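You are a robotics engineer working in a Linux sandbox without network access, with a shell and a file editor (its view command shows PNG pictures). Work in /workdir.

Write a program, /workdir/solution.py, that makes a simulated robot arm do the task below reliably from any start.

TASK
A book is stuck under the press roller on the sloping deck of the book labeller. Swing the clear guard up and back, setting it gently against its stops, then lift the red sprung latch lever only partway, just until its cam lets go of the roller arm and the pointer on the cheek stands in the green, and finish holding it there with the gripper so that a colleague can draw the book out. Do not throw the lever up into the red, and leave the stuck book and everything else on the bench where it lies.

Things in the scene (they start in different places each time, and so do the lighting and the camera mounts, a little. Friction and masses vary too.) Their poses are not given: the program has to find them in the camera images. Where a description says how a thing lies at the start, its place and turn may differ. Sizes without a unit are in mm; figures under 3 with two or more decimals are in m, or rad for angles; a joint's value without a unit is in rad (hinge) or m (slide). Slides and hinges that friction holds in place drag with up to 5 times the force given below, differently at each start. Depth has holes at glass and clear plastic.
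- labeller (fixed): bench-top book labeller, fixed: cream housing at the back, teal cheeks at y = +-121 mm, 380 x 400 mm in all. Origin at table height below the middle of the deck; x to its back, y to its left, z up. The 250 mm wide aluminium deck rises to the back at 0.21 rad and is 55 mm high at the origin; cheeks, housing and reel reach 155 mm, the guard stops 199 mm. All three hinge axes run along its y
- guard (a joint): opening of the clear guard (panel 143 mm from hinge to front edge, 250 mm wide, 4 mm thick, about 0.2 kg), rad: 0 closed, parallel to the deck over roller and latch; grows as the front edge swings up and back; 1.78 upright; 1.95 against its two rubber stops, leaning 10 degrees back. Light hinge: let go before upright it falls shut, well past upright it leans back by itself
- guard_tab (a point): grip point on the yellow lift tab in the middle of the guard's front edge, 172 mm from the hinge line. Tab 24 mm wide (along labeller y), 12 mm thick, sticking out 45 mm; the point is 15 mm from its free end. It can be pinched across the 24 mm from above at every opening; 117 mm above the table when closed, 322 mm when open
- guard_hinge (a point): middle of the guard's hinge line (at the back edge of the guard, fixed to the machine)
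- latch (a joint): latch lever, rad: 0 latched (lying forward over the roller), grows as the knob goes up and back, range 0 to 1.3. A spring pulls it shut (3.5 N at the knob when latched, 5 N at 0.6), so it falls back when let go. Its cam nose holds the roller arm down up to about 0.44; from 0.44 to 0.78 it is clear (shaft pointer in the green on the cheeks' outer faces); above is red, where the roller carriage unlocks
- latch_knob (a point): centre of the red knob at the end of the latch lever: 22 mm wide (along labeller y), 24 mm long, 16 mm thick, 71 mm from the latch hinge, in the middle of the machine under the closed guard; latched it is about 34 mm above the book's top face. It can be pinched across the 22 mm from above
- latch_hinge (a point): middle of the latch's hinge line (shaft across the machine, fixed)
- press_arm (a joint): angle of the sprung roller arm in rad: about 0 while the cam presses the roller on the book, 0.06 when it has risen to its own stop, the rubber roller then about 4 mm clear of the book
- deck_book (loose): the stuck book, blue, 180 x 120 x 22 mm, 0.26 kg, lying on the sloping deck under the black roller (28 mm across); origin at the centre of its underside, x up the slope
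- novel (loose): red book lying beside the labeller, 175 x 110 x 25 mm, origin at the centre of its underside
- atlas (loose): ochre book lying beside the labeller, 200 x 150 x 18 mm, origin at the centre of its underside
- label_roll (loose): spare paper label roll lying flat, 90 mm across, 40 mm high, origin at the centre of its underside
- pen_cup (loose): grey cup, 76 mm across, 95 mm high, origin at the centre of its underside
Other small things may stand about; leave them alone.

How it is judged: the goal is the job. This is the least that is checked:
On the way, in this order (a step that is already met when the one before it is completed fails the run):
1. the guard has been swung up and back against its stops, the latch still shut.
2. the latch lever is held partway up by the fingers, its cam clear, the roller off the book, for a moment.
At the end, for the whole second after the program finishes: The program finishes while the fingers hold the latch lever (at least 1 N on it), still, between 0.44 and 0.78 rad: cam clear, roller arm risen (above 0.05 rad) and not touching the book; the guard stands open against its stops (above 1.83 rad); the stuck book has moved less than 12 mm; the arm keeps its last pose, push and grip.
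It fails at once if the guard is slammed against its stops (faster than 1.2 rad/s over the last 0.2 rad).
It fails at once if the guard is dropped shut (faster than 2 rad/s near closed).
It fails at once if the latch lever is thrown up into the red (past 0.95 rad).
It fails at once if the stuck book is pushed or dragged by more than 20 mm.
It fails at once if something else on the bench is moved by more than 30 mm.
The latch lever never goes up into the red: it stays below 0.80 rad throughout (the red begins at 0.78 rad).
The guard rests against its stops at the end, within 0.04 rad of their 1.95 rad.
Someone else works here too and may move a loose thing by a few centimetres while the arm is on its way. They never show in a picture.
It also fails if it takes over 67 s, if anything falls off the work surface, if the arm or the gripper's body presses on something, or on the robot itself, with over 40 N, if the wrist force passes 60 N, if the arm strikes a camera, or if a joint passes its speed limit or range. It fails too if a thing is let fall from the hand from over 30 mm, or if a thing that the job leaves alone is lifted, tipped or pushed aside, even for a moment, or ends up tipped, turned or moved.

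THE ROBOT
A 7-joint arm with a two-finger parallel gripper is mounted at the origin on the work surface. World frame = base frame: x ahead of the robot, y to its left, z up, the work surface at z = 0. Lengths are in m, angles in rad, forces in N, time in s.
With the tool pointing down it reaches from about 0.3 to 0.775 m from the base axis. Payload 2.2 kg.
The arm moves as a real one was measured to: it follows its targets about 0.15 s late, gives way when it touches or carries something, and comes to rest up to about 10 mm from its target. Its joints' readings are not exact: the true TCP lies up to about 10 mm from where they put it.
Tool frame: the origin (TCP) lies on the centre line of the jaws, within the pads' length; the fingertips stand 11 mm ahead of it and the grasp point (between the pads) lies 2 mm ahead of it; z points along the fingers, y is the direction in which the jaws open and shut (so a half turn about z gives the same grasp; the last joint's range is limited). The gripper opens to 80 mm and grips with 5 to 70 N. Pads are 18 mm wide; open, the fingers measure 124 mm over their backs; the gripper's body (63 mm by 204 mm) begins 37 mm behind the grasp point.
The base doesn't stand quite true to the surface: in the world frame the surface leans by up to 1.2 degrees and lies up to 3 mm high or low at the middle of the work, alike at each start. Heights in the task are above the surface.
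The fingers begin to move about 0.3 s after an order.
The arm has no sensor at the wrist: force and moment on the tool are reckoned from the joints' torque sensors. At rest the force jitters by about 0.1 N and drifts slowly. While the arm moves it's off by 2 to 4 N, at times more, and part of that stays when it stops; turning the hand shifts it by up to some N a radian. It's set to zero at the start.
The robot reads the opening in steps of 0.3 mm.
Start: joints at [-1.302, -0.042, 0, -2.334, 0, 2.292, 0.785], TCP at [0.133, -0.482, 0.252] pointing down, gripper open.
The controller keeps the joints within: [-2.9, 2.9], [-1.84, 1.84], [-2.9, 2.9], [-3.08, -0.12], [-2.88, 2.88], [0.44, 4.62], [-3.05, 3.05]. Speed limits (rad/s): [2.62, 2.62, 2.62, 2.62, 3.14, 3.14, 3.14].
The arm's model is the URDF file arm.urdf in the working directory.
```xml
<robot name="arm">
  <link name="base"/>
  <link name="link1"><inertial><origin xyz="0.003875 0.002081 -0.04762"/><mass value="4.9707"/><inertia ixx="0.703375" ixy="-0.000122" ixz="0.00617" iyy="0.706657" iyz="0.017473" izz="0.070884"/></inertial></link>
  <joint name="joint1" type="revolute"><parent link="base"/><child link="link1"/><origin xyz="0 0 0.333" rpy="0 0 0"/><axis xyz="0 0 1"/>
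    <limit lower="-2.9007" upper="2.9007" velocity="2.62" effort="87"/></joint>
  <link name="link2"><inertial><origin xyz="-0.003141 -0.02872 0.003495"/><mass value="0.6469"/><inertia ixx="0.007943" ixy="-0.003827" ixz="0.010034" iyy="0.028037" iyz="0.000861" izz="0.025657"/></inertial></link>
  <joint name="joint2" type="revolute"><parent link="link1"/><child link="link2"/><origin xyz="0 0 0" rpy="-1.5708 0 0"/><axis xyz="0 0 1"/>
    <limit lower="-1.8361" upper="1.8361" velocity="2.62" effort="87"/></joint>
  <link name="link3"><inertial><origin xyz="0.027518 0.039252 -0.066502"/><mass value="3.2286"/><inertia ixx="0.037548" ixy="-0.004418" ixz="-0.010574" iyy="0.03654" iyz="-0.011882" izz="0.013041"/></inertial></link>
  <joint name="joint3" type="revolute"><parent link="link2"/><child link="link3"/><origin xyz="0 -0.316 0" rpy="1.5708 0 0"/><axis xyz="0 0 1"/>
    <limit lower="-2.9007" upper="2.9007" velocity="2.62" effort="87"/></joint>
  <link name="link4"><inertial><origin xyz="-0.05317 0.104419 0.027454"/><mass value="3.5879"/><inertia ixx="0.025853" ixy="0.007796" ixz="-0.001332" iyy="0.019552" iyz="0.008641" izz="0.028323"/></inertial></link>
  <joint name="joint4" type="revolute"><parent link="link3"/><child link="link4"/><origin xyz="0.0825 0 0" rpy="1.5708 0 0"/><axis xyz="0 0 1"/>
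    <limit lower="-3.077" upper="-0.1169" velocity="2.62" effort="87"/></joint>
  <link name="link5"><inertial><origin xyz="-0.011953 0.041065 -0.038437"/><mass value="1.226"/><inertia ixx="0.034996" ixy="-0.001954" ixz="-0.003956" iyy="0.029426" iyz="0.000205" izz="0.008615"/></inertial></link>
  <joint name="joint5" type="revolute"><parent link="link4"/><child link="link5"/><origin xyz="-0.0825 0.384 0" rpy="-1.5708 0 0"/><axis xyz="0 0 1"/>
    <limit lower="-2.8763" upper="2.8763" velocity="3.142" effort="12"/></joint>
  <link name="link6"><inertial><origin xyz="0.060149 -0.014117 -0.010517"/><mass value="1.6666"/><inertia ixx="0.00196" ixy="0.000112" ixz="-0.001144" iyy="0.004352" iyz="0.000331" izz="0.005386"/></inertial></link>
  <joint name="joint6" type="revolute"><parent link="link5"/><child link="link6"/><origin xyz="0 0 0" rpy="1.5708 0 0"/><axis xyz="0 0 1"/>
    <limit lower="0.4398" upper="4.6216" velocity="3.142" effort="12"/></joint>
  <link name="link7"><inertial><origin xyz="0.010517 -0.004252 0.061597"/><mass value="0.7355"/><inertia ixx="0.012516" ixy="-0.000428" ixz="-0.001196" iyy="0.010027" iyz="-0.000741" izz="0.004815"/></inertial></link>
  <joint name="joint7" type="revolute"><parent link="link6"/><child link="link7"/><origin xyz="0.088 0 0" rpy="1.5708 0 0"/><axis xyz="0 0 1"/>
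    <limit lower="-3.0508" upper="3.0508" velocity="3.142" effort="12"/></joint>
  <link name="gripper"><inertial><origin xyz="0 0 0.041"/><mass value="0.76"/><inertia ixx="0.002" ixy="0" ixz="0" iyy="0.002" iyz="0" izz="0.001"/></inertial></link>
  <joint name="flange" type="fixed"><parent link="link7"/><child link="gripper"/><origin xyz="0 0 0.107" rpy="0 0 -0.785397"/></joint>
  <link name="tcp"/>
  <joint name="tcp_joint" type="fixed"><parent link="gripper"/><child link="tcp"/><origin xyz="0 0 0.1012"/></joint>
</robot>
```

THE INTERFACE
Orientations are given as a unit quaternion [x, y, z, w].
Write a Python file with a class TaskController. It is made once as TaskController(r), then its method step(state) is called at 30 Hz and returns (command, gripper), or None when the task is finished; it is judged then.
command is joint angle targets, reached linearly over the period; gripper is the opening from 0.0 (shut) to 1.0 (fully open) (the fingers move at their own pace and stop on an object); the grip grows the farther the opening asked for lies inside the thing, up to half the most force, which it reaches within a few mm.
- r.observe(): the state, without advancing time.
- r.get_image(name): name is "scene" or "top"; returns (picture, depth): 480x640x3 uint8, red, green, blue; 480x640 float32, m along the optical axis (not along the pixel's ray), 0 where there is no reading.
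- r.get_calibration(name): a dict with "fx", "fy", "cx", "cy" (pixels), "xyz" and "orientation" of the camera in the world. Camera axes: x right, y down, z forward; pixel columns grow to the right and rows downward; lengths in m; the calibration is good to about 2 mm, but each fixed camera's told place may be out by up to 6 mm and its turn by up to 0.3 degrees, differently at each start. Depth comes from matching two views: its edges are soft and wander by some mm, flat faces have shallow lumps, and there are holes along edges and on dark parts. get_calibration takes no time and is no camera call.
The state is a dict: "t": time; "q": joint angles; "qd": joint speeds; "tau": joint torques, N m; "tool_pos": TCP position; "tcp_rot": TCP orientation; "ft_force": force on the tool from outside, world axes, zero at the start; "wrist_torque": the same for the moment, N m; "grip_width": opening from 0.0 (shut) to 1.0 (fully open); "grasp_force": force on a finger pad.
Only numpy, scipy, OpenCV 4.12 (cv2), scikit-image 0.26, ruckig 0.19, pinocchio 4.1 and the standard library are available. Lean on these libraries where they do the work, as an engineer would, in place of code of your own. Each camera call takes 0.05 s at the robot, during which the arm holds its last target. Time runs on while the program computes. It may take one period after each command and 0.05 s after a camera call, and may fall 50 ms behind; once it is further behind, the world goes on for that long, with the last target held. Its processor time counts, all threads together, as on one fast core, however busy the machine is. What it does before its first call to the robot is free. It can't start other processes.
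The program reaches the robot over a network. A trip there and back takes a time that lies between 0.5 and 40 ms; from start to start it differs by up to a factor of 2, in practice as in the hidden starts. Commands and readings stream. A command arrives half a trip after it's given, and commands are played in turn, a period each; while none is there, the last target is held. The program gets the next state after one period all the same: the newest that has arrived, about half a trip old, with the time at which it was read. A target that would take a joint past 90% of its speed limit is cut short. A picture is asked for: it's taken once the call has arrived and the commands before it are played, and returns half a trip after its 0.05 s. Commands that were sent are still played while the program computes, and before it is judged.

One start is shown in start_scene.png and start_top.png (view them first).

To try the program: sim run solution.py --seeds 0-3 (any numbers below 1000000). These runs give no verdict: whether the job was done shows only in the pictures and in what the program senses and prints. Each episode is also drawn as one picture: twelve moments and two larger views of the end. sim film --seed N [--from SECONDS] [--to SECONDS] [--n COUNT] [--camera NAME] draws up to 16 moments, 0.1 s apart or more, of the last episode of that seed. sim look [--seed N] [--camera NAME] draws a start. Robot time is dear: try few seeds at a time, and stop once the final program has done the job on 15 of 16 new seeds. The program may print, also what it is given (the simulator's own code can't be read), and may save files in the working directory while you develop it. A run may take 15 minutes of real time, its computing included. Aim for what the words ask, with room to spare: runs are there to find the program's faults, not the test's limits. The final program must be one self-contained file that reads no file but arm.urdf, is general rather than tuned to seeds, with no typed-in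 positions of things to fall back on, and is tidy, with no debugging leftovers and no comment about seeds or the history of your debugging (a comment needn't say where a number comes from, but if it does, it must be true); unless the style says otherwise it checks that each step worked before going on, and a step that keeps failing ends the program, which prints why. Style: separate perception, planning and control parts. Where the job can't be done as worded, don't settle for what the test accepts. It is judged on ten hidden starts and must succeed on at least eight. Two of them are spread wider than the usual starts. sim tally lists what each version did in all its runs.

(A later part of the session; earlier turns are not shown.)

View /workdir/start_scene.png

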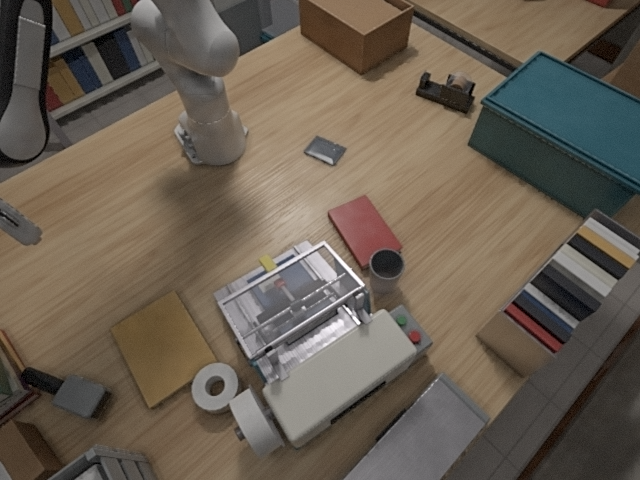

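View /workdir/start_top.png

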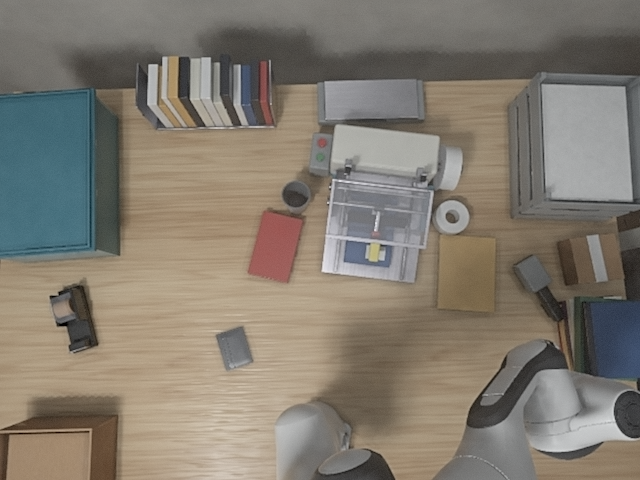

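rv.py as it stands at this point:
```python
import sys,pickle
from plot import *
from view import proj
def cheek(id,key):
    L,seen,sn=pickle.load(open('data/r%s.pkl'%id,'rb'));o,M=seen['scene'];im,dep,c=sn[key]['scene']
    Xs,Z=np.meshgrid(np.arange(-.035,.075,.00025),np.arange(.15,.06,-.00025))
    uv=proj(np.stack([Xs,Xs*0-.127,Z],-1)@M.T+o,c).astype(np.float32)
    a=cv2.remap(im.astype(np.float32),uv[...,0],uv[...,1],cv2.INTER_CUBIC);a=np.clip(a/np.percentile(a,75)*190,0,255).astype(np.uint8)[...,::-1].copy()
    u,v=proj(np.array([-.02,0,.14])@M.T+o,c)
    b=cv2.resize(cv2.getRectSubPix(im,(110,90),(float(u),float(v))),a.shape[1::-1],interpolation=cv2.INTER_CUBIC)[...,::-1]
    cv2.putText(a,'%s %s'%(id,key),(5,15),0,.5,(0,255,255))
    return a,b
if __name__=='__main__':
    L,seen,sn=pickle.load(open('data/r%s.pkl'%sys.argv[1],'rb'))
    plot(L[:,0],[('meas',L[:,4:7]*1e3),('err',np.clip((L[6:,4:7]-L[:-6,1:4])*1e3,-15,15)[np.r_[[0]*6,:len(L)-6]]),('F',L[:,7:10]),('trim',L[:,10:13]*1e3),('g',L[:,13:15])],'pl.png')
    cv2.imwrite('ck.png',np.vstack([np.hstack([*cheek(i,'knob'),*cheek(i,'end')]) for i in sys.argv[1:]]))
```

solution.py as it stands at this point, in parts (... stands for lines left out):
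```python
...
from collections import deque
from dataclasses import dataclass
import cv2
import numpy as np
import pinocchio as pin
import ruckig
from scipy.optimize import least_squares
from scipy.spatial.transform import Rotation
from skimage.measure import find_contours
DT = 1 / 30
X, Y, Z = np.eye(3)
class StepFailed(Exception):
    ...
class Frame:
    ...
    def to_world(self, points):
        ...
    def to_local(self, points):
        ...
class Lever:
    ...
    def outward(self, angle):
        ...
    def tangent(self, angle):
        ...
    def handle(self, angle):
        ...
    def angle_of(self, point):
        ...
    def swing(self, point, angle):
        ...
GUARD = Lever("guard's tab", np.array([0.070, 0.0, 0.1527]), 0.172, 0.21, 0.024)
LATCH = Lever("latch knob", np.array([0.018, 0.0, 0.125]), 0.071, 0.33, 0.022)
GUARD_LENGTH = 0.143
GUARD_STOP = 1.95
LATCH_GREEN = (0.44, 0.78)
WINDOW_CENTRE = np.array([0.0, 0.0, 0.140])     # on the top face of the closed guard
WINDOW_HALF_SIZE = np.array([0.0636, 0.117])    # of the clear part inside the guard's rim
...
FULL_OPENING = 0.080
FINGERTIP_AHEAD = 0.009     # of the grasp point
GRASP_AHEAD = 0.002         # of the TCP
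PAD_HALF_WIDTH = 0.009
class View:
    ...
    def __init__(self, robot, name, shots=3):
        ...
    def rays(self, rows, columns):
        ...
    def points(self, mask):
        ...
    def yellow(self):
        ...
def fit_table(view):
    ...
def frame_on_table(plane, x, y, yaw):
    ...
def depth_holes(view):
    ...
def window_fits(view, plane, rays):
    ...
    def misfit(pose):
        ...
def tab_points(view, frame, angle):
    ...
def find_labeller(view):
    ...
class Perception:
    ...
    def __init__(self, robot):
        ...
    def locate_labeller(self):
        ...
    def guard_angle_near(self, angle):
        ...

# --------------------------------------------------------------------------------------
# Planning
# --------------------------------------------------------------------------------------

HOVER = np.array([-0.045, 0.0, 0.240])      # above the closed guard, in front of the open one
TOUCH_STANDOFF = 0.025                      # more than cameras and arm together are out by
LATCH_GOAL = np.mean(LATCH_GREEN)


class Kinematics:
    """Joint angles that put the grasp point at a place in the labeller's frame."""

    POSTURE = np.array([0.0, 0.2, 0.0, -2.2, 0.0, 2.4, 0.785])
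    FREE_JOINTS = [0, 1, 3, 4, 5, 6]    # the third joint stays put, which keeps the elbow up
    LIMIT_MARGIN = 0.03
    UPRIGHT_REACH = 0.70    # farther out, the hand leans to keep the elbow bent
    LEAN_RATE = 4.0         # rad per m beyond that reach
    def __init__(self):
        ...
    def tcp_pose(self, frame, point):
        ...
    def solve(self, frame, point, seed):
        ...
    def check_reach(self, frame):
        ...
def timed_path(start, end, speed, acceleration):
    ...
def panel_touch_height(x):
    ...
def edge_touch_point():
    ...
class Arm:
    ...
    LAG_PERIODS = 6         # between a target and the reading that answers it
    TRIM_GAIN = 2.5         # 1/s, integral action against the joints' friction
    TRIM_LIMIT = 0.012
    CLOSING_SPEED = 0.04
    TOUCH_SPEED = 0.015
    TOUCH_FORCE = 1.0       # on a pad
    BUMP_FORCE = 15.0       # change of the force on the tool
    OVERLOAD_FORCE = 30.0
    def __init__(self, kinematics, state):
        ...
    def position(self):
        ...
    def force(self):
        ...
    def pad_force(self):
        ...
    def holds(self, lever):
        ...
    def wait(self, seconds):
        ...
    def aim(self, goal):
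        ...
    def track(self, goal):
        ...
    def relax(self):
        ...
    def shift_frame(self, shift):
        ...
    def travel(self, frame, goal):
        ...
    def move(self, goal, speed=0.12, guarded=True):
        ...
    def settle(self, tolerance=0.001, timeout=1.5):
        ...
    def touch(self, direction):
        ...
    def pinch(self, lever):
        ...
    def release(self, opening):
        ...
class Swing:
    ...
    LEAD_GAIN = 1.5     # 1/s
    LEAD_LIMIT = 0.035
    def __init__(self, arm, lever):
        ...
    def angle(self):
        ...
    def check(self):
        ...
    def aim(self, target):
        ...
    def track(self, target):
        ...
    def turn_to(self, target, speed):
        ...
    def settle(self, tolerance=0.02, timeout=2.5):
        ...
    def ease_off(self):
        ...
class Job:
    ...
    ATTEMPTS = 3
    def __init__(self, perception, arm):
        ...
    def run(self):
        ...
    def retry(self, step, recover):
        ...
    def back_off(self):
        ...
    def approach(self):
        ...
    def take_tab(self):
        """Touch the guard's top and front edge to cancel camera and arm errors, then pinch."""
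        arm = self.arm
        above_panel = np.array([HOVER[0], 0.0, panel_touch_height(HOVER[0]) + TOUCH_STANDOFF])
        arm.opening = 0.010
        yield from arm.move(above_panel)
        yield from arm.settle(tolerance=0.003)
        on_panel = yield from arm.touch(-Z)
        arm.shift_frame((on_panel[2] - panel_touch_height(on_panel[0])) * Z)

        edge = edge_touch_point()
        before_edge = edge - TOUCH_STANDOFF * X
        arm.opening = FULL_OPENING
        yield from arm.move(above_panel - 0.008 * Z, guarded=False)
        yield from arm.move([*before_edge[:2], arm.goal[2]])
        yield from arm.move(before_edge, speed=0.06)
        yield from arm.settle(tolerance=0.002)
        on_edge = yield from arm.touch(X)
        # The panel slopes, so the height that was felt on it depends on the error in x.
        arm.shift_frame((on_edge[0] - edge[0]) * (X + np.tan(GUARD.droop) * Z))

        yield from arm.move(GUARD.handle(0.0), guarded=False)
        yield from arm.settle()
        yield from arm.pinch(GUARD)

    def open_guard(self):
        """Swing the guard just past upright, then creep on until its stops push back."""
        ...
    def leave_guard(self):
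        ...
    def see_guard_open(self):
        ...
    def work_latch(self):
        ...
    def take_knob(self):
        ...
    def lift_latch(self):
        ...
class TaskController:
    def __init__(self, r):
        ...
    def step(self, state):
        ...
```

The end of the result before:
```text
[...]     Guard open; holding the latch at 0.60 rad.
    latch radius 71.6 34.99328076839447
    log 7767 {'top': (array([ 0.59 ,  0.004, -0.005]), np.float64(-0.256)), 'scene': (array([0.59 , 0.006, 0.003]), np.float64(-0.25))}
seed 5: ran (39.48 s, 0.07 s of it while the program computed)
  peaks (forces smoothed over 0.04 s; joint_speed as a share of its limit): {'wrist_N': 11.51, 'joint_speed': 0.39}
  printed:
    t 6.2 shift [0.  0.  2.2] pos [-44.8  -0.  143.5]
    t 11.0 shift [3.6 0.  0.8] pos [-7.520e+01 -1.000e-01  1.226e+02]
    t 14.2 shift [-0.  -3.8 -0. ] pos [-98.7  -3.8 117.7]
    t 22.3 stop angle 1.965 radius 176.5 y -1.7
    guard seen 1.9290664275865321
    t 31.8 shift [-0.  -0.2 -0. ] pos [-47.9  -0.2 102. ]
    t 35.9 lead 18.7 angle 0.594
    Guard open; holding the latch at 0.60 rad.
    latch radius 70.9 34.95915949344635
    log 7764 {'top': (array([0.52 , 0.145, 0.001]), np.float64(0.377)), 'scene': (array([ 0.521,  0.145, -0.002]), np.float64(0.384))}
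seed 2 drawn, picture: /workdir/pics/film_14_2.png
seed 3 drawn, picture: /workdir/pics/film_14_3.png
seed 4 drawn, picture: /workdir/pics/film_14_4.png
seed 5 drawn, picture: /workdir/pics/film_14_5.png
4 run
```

```bash
cd /workdir; python rv.py 7764 7760 7761 7767
```

View /workdir/pl.png

View /workdir/ck.png

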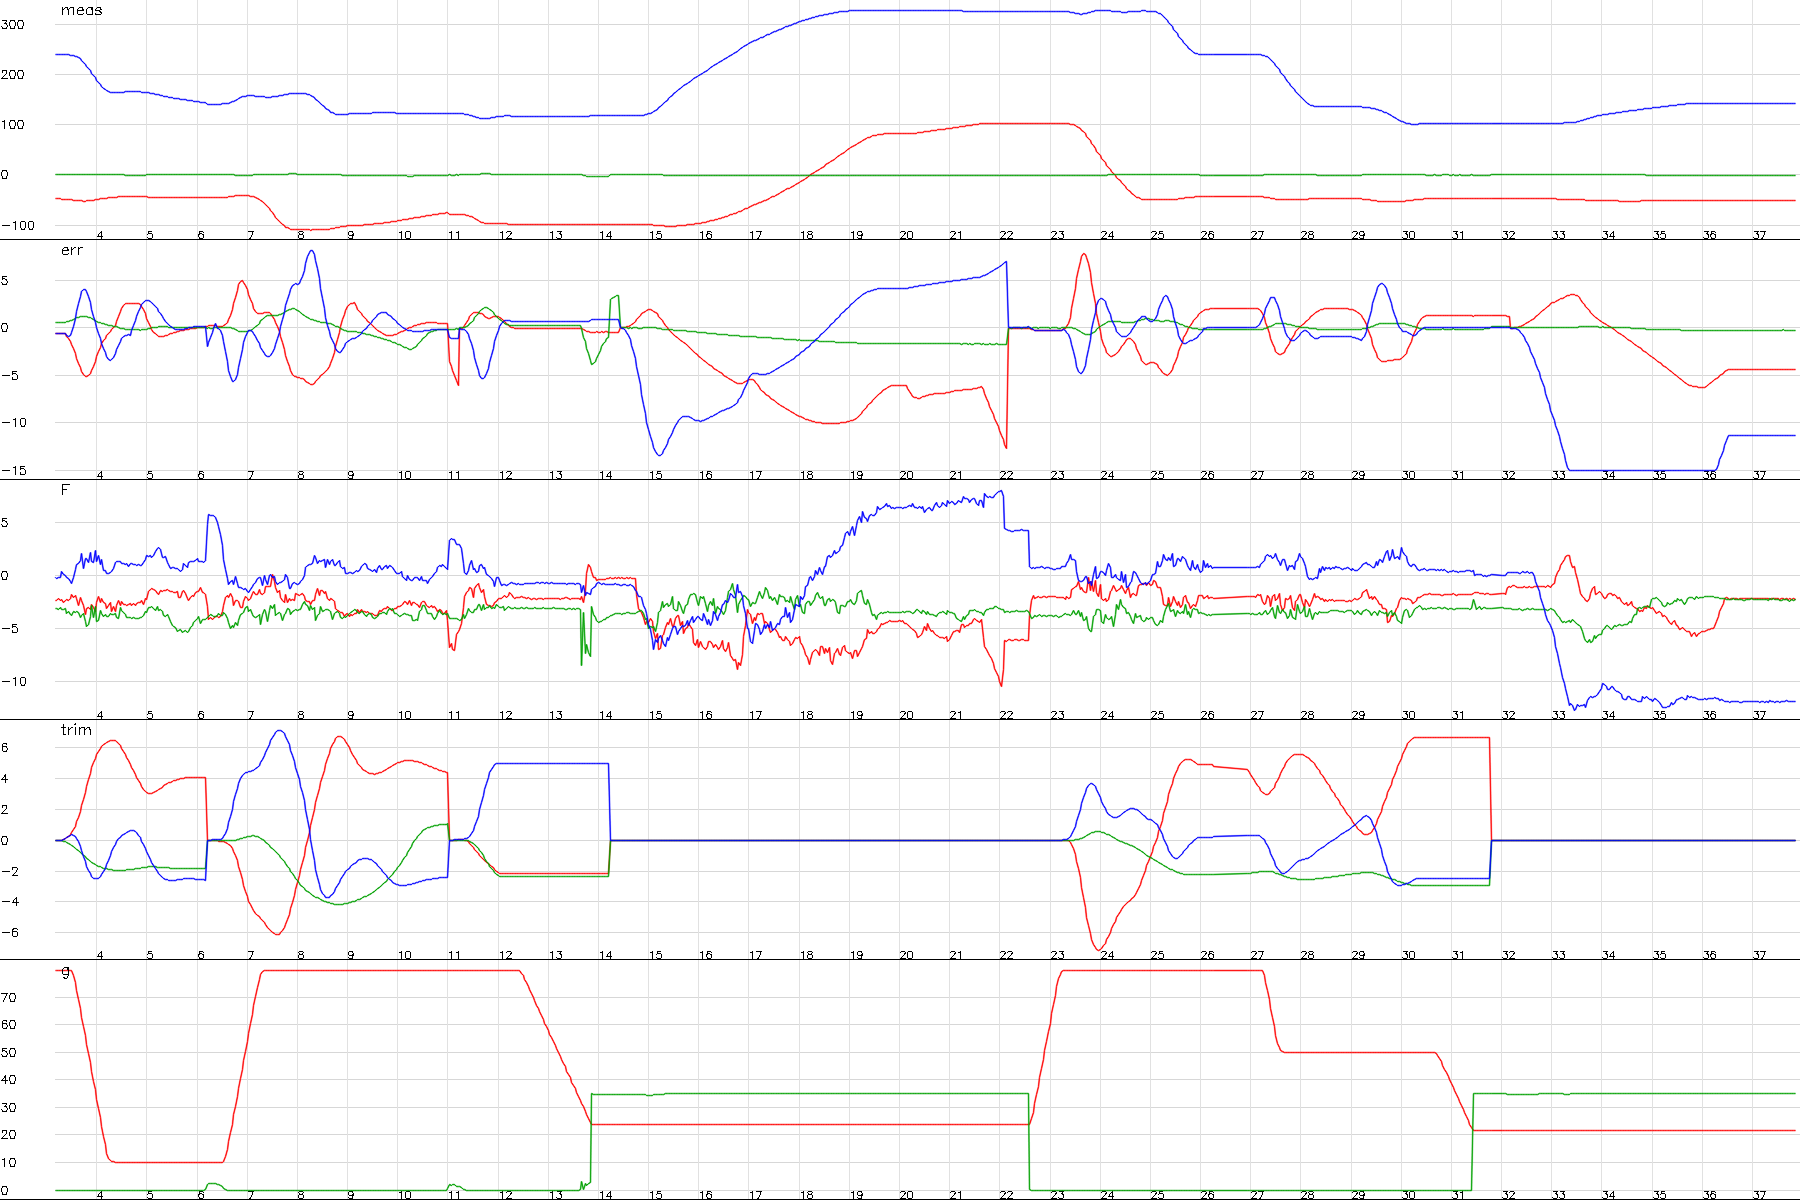

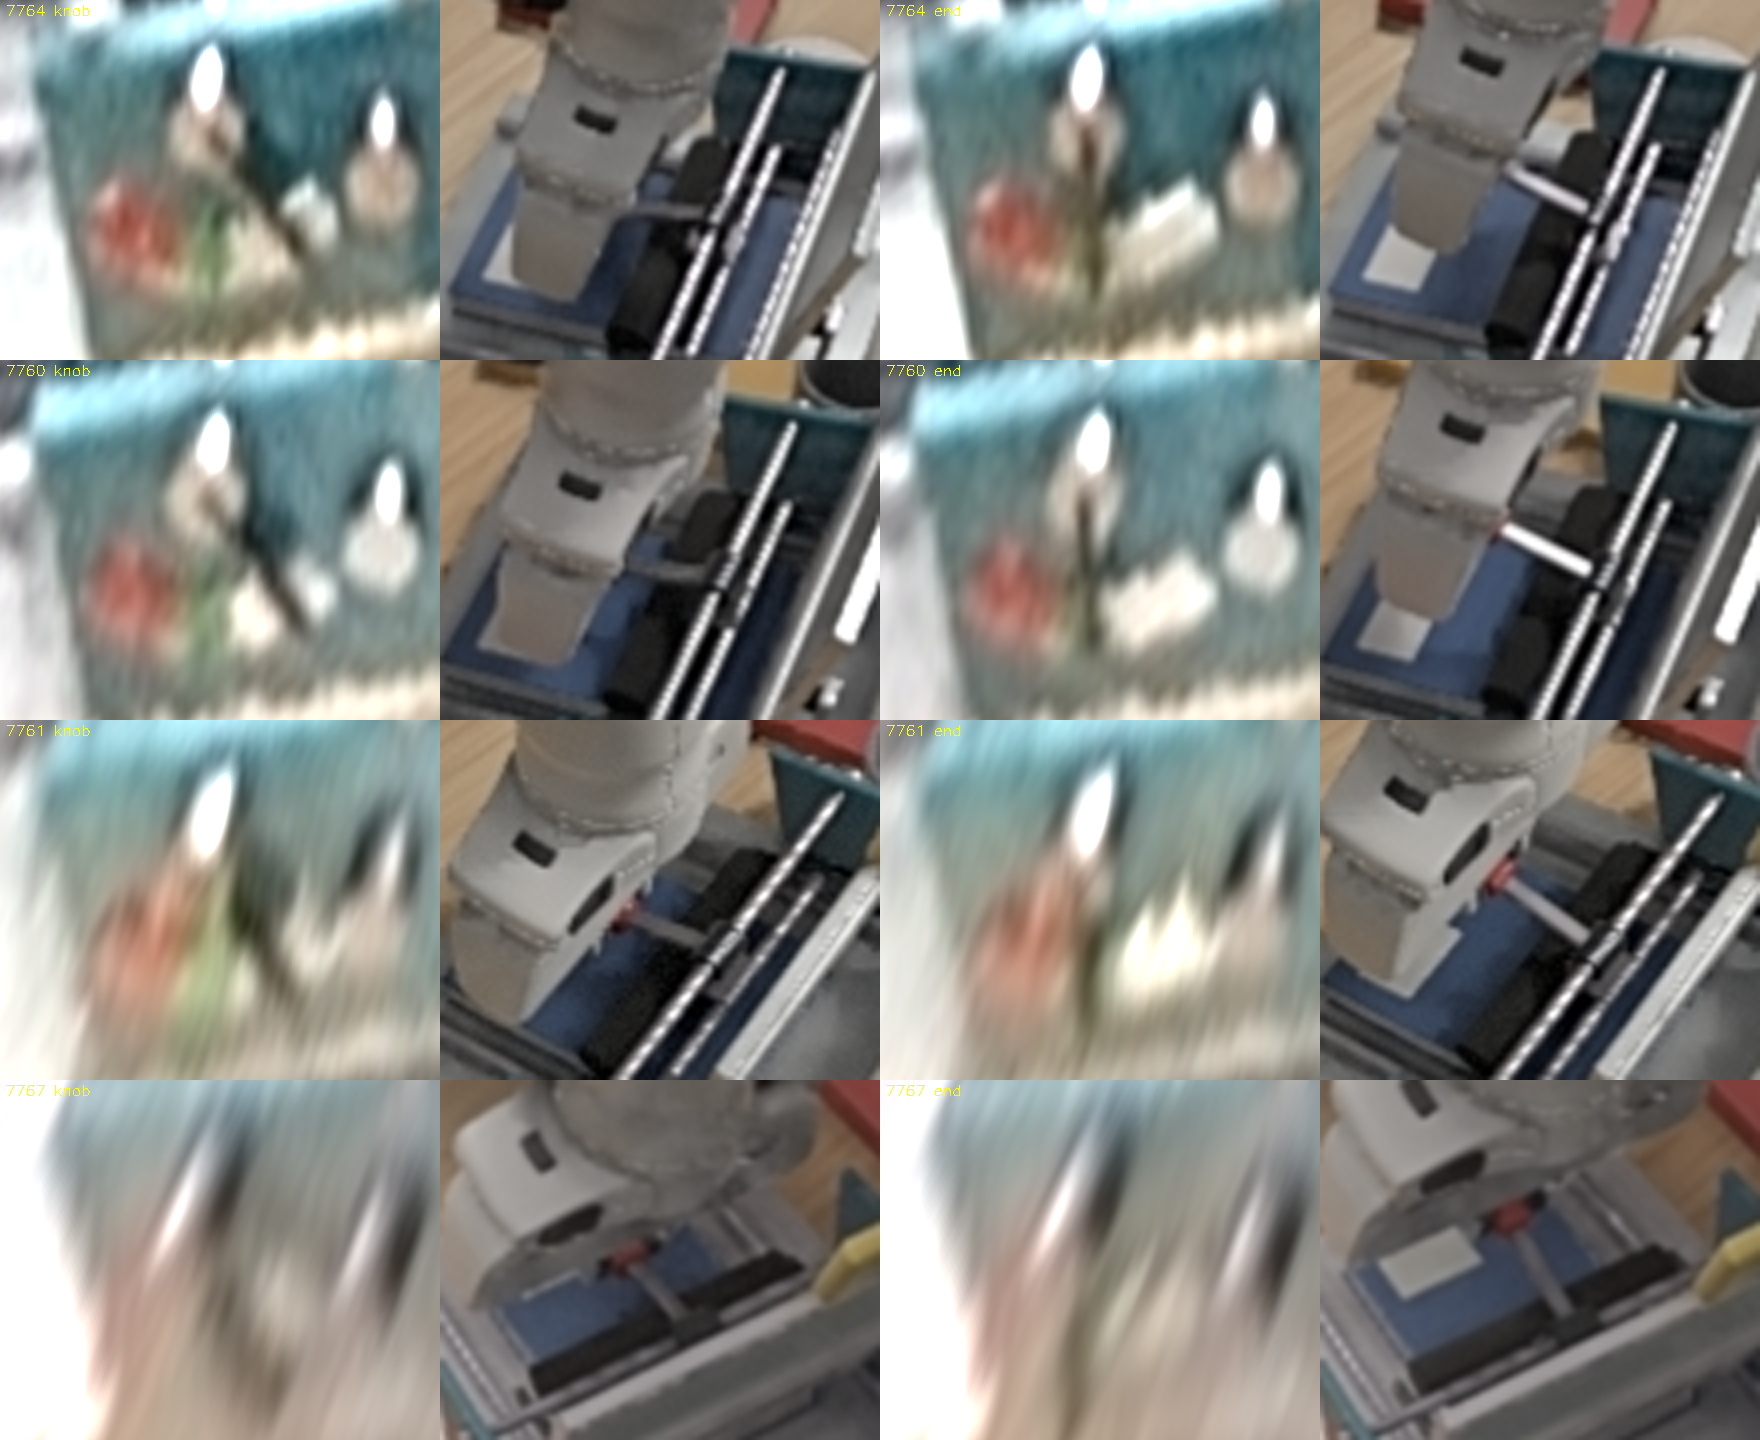

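```bash
cd /workdir; cat solution.py devtail.py > dev.py; cp dev.py devA.py; cat >> devA.py <<'E'
Kinematics.UPRIGHT_REACH=0.58
_loc=Perception.locate_labeller
def loc(self):
    f=_loc(self);return Frame(f.to_world(np.array([-.008,.012,-.008])),f.axes)
Perception.locate_labeller=loc
_e2=Swing.ease_off;N=[0]
def e2(self):
    yield from _e2(self);N[0]+=1
    if N[0]==1: raise StepFailed('injected')
Swing.ease_off=e2
E
sim run devA.py --seeds 4-5
```

```text
seed 4: ran (52.28 s)
  peaks (forces smoothed over 0.04 s; joint_speed as a share of its limit): {'wrist_N': 14.66, 'joint_speed': 0.37}
  printed:
    t 5.4 shift [ 0.   0.  10.7] pos [-45.    0.  152.1]
    t 11.0 shift [15.1  0.   3.2] pos [-63.8   0.2 122.6]
    t 14.2 shift [ -0.  -12.8  -0. ] pos [-98.7 -12.8 117.5]
    t 21.8 stop angle 1.959 radius 180.0 y -0.6
    guard seen 1.950006104378613
    t 30.9 shift [-0.  -0.4 -0. ] pos [-48.8  -0.4 102.5]
    t 35.0 lead 18.0 angle 0.595
    Trying again: injected.
    t 44.6 shift [-0.  -0.1 -0. ] pos [-4.880e+01 -1.000e-01  1.025e+02]
    t 48.7 lead 18.0 angle 0.595
    Guard open; holding the latch at 0.60 rad.
    latch radius 71.7 34.959386587142944
    log 15073 {'top': (array([ 0.59 ,  0.004, -0.005]), np.float64(-0.256)), 'scene': (array([0.59 , 0.006, 0.003]), np.float64(-0.25))}
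seed 5: ran (53.03 s, 0.07 s of it while the program computed)
  peaks (forces smoothed over 0.04 s; joint_speed as a share of its limit): {'wrist_N': 12.66, 'joint_speed': 0.39}
  printed:
    t 5.8 shift [0.  0.  8.5] pos [-4.540e+01  1.000e-01  1.497e+02]
    t 11.1 shift [11.6  0.   2.5] pos [-6.730e+01 -1.000e-01  1.226e+02]
    t 14.4 shift [ -0.  -15.7  -0. ] pos [-99.5 -15.7 118.4]
    t 22.0 stop angle 1.960 radius 178.7 y -1.0
    guard seen 1.9255821406600429
    t 31.1 shift [-0.  -0.4 -0. ] pos [-48.6  -0.4 102.3]
    t 35.1 lead 18.5 angle 0.594
    Trying again: injected.
    t 45.4 shift [0.  0.1 0. ] pos [-4.78e+01  1.00e-01  1.02e+02]
    t 49.4 lead 18.6 angle 0.594
    Guard open; holding the latch at 0.60 rad.
    latch radius 70.7 34.954814314842224
    log 15074 {'top': (array([0.52 , 0.145, 0.001]), np.float64(0.377)), 'scene': (array([ 0.521,  0.145, -0.002]), np.float64(0.384))}
seed 4 drawn, picture: /workdir/pics/film_16_4.png
seed 5 drawn, picture: /workdir/pics/film_16_5.png
2 run
```

```bash
cd /workdir; python - <<'E'
s=open('solution.py').read()
def rep(a,b):
    global s
    assert s.count(a)==1,a
    s=s.replace(a,b)
rep("LATCH_GOAL = np.mean","TAB_INSET = 0.004                           # leaves room to slide towards the tab's free end\nLATCH_GOAL = np.mean")
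rep("arm.move(GUARD.handle(0.0), guarded=False)","arm.move(GUARD.handle(0.0) - TAB_INSET * GUARD.outward(0.0), guarded=False)")
open('solution.py','w').write(s)
E
sim run solution.py --seeds 100-107 | grep -v drawn; ls pics
```

```text
seed 100: ran (37.73 s)
  peaks (forces smoothed over 0.04 s; joint_speed as a share of its limit): {'wrist_N': 11.29, 'joint_speed': 0.39}
  printed:
    Guard open; holding the latch at 0.60 rad.
seed 101: ran (37.06 s, 0.05 s of it while the program computed)
  peaks (forces smoothed over 0.04 s; joint_speed as a share of its limit): {'wrist_N': 10.54, 'joint_speed': 0.37}
  printed:
    Guard open; holding the latch at 0.60 rad.
seed 102: ran (39.72 s)
  peaks (forces smoothed over 0.04 s; joint_speed as a share of its limit): {'wrist_N': 11.67, 'joint_speed': 0.38}
  printed:
    Guard open; holding the latch at 0.60 rad.
seed 103: ran (41.18 s, 0.07 s of it while the program computed)
  peaks (forces smoothed over 0.04 s; joint_speed as a share of its limit): {'wrist_N': 11.1, 'joint_speed': 0.39}
  printed:
    Guard open; holding the latch at 0.60 rad.
seed 104: ran (37.53 s)
  peaks (forces smoothed over 0.04 s; joint_speed as a share of its limit): {'wrist_N': 11.63, 'joint_speed': 0.38}
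  printed:
    Guard open; holding the latch at 0.60 rad.
seed 105: ran (37.87 s)
  peaks (forces smoothed over 0.04 s; joint_speed as a share of its limit): {'wrist_N': 10.96, 'joint_speed': 0.39}
  printed:
    Guard open; holding the latch at 0.60 rad.
seed 106: ran (37.78 s)
  peaks (forces smoothed over 0.04 s; joint_speed as a share of its limit): {'wrist_N': 11.38, 'joint_speed': 0.38}
  printed:
    Guard open; holding the latch at 0.60 rad.
seed 107: ran (37.58 s, 0.05 s of it while the program computed)
  peaks (forces smoothed over 0.04 s; joint_speed as a share of its limit): {'wrist_N': 10.95, 'joint_speed': 0.37}
  printed:
    Guard open; holding the latch at 0.60 rad.
8 run
film_10_0.png
film_10_1.png
film_14_2.png
film_14_3.png
film_14_4.png
film_14_5.png
film_16_4.png
film_16_5.png
film_24_100.png
film_24_101.png
film_24_102.png
film_24_103.png
film_24_104.png
film_24_105.png
film_24_106.png
film_24_107.png
film_8_0.png
film_8_1.png
```

```bash
cd /workdir; sim run solution.py --seeds 108-115 | grep -v drawn; sim tally; python - <<'E'
import cv2,glob,numpy as np
fs=sorted(glob.glob('pics/film_*_1[01][0-9].png'),key=lambda f:f[-7:])
t=[]
for f in fs:
    a=cv2.imread(f)[675:,600:][150:420,190:490];a=cv2.resize(a,None,fx=1.6,fy=1.6,interpolation=cv2.INTER_CUBIC);a=cv2.convertScaleAbs(a,alpha=1.35);cv2.putText(a,f[-7:-4],(5,20),0,.7,(0,255,255),2);t.append(a)
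cv2.imwrite('ends.png',np.vstack([np.hstack(t[i:i+4]) for i in range(0,16,4)]))
E
```

View /workdir/ends.png

```text
seed 108: ran (37.67 s, 0.07 s of it while the program computed)
  peaks (forces smoothed over 0.04 s; joint_speed as a share of its limit): {'wrist_N': 10.42, 'joint_speed': 0.38}
  printed:
    Guard open; holding the latch at 0.60 rad.
seed 109: ran (38.15 s)
  peaks (forces smoothed over 0.04 s; joint_speed as a share of its limit): {'wrist_N': 11.29, 'joint_speed': 0.38}
  printed:
    Guard open; holding the latch at 0.60 rad.
seed 110: ran (37.78 s)
  peaks (forces smoothed over 0.04 s; joint_speed as a share of its limit): {'wrist_N': 11.14, 'joint_speed': 0.38}
  printed:
    Guard open; holding the latch at 0.59 rad.
seed 111: ran (39.04 s)
  peaks (forces smoothed over 0.04 s; joint_speed as a share of its limit): {'wrist_N': 11.3, 'joint_speed': 0.38}
  printed:
    Guard open; holding the latch at 0.60 rad.
seed 112: ran (37.71 s)
  peaks (forces smoothed over 0.04 s; joint_speed as a share of its limit): {'wrist_N': 11.41, 'joint_speed': 0.38}
  printed:
    Guard open; holding the latch at 0.60 rad.
seed 113: ran (38.12 s, 0.07 s of it while the program computed)
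  peaks (forces smoothed over 0.04 s; joint_speed as a share of its limit): {'wrist_N': 11.14, 'joint_speed': 0.39}
  printed:
    Guard open; holding the latch at 0.60 rad.
seed 114: ran (38.23 s, 0.06 s of it while the program computed)
  peaks (forces smoothed over 0.04 s; joint_speed as a share of its limit): {'wrist_N': 11.24, 'joint_speed': 0.38}
  printed:
    Guard open; holding the latch at 0.59 rad.
seed 115: ran (37.77 s)
  peaks (forces smoothed over 0.04 s; joint_speed as a share of its limit): {'wrist_N': 9.94, 'joint_speed': 0.38}
  printed:
    Guard open; holding the latch at 0.60 rad.
8 run
version 1, cap.py: 6 runs, on seeds 0-5; peak wrist force 0 N, highest fall 0 mm, largest shift of a thing to be left alone 0 mm
version 2, exp1.py: 2 runs, on seeds 0-1; peak wrist force 11 N, highest fall 0 mm, largest shift of a thing to be left alone 0 mm
version 3, dev.py: 2 runs, on seeds 0-1; peak wrist force 12 N, highest fall 0 mm, largest shift of a thing to be left alone 0 mm
version 4, dev.py: 4 runs, on seeds 2-5; peak wrist force 12 N, highest fall 0 mm, largest shift of a thing to be left alone 0 mm
version 5, devA.py: 2 runs, on seeds 4-5; peak wrist force 15 N, highest fall 0 mm, largest shift of a thing to be left alone 0 mm
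version 6, solution.py as it stands: 16 runs, on seeds 100-115; peak wrist force 12 N, highest fall 0 mm, largest shift of a thing to be left alone 0 mm
```

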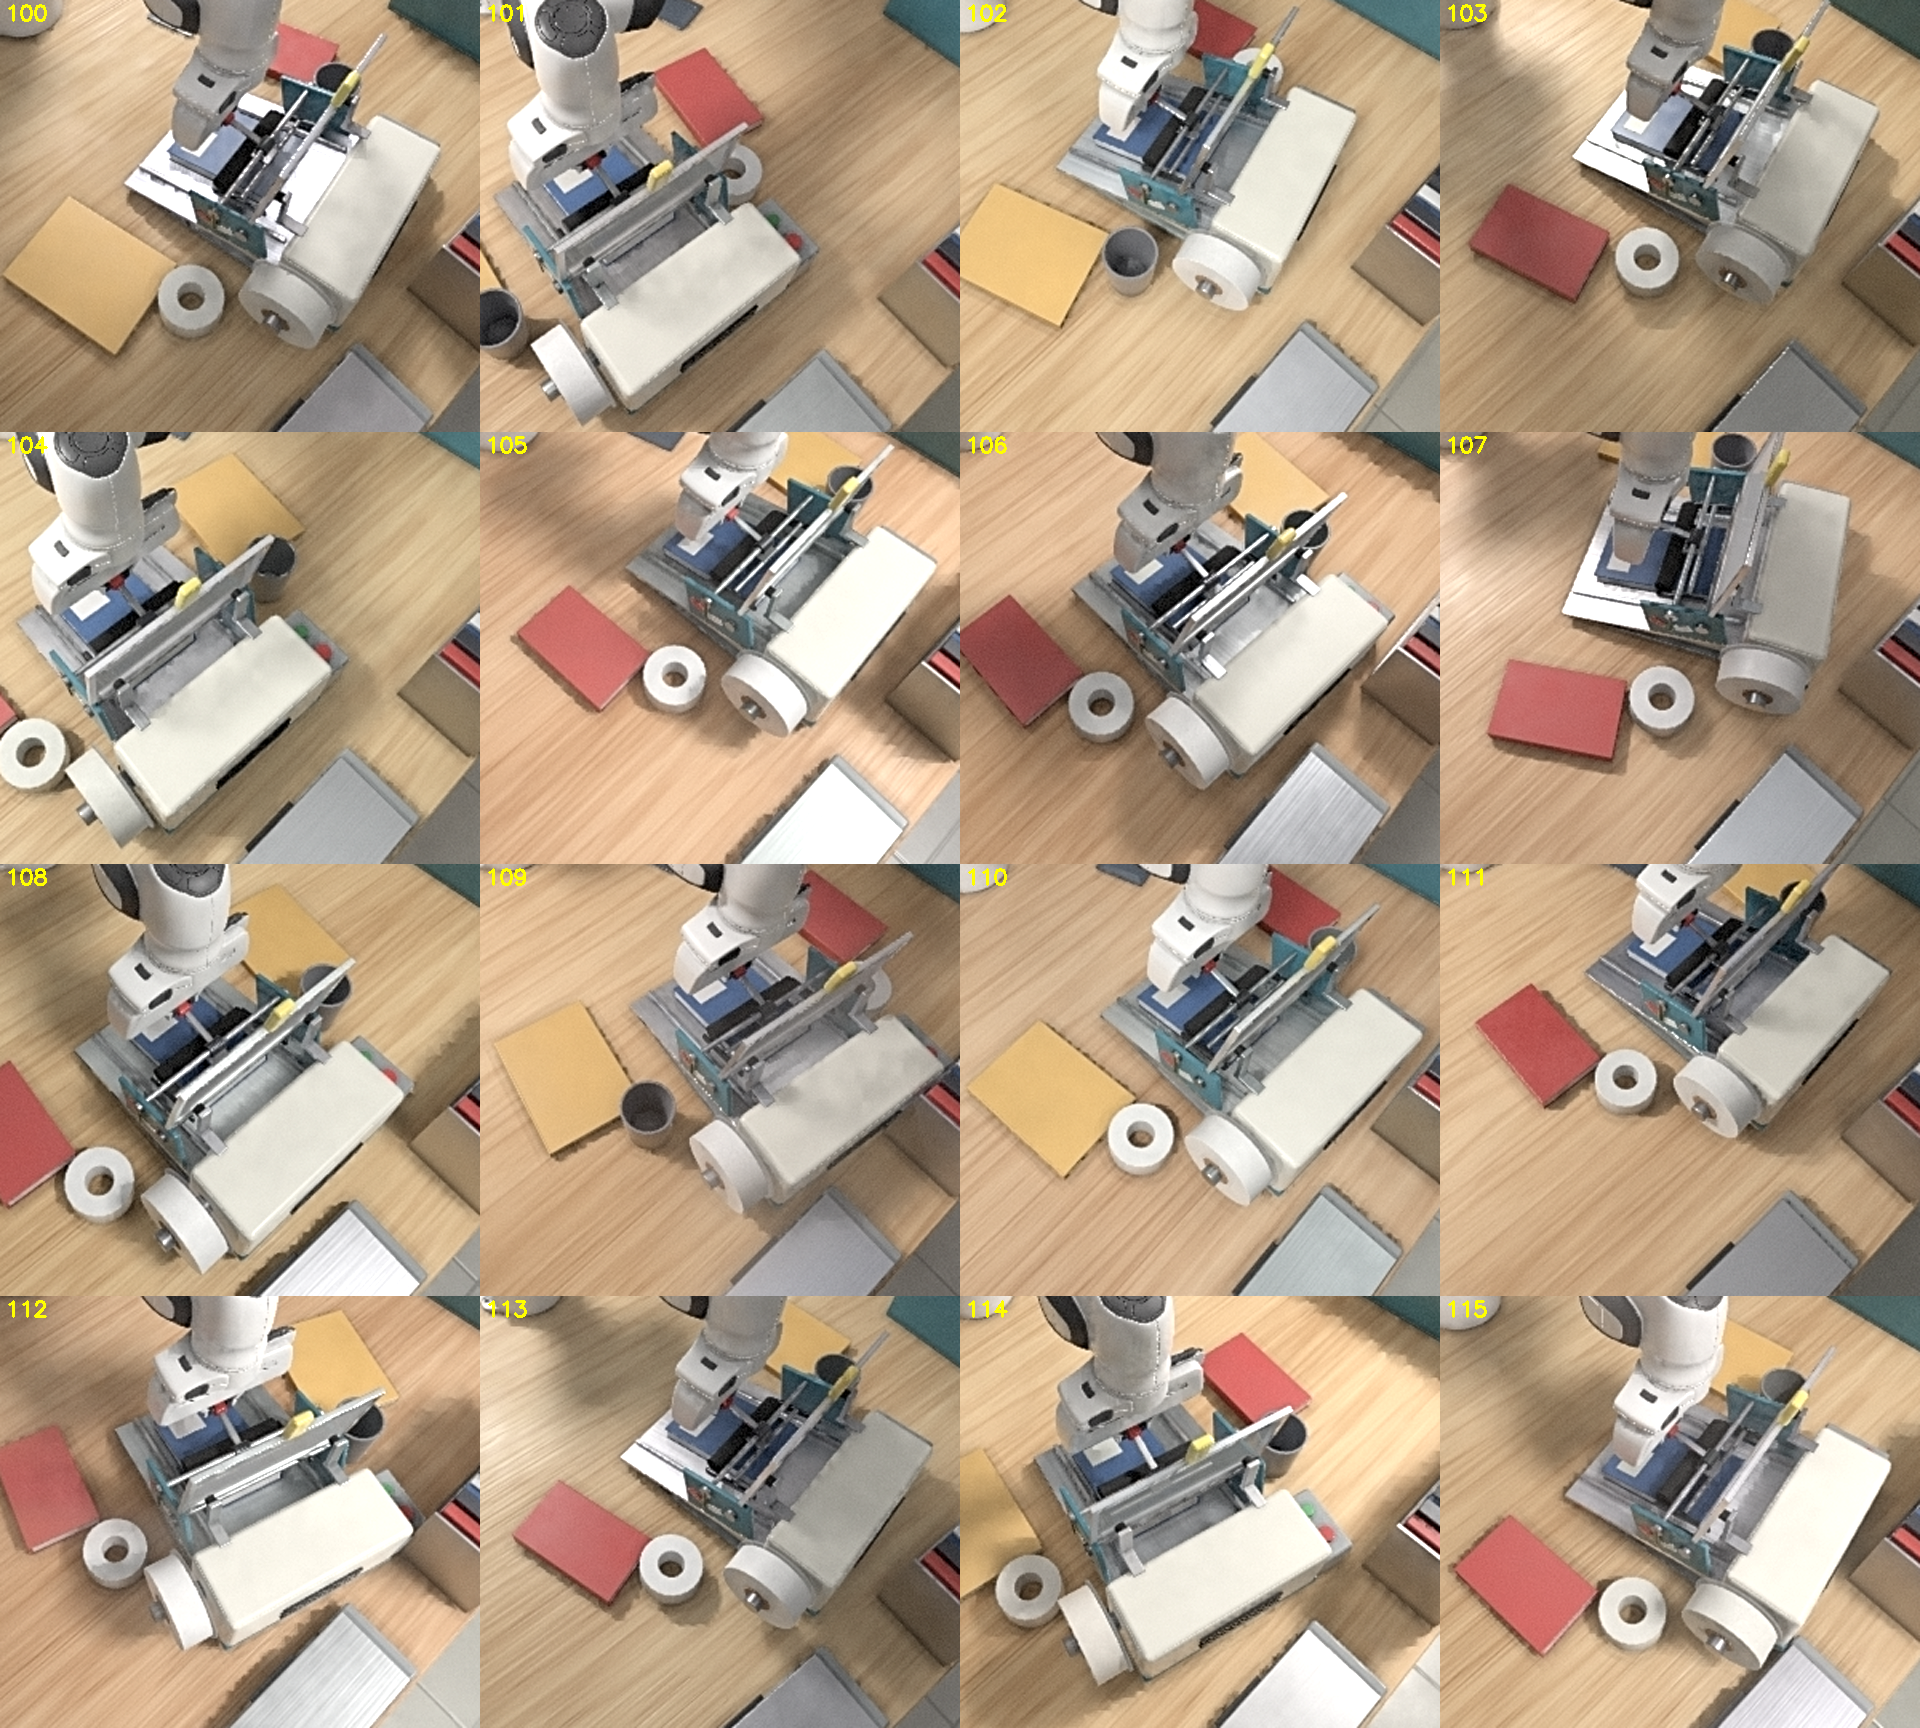

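```bash
cd /workdir; rm -rf data __pycache__ cap.py view.py p1.py p2.py exp1.py plot.py rv.py off.py dev.py devA.py devtail.py res.pkl v_*.png side*.png o.png ch.png ck.png pl.png ends.png; ls; sim tally | tail -1
```

```text
arm.urdf
pics
solution.py
start_scene.png
start_top.png
version 6, solution.py as it stands: 16 runs, on seeds 100-115; peak wrist force 12 N, highest fall 0 mm, largest shift of a thing to be left alone 0 mm
```

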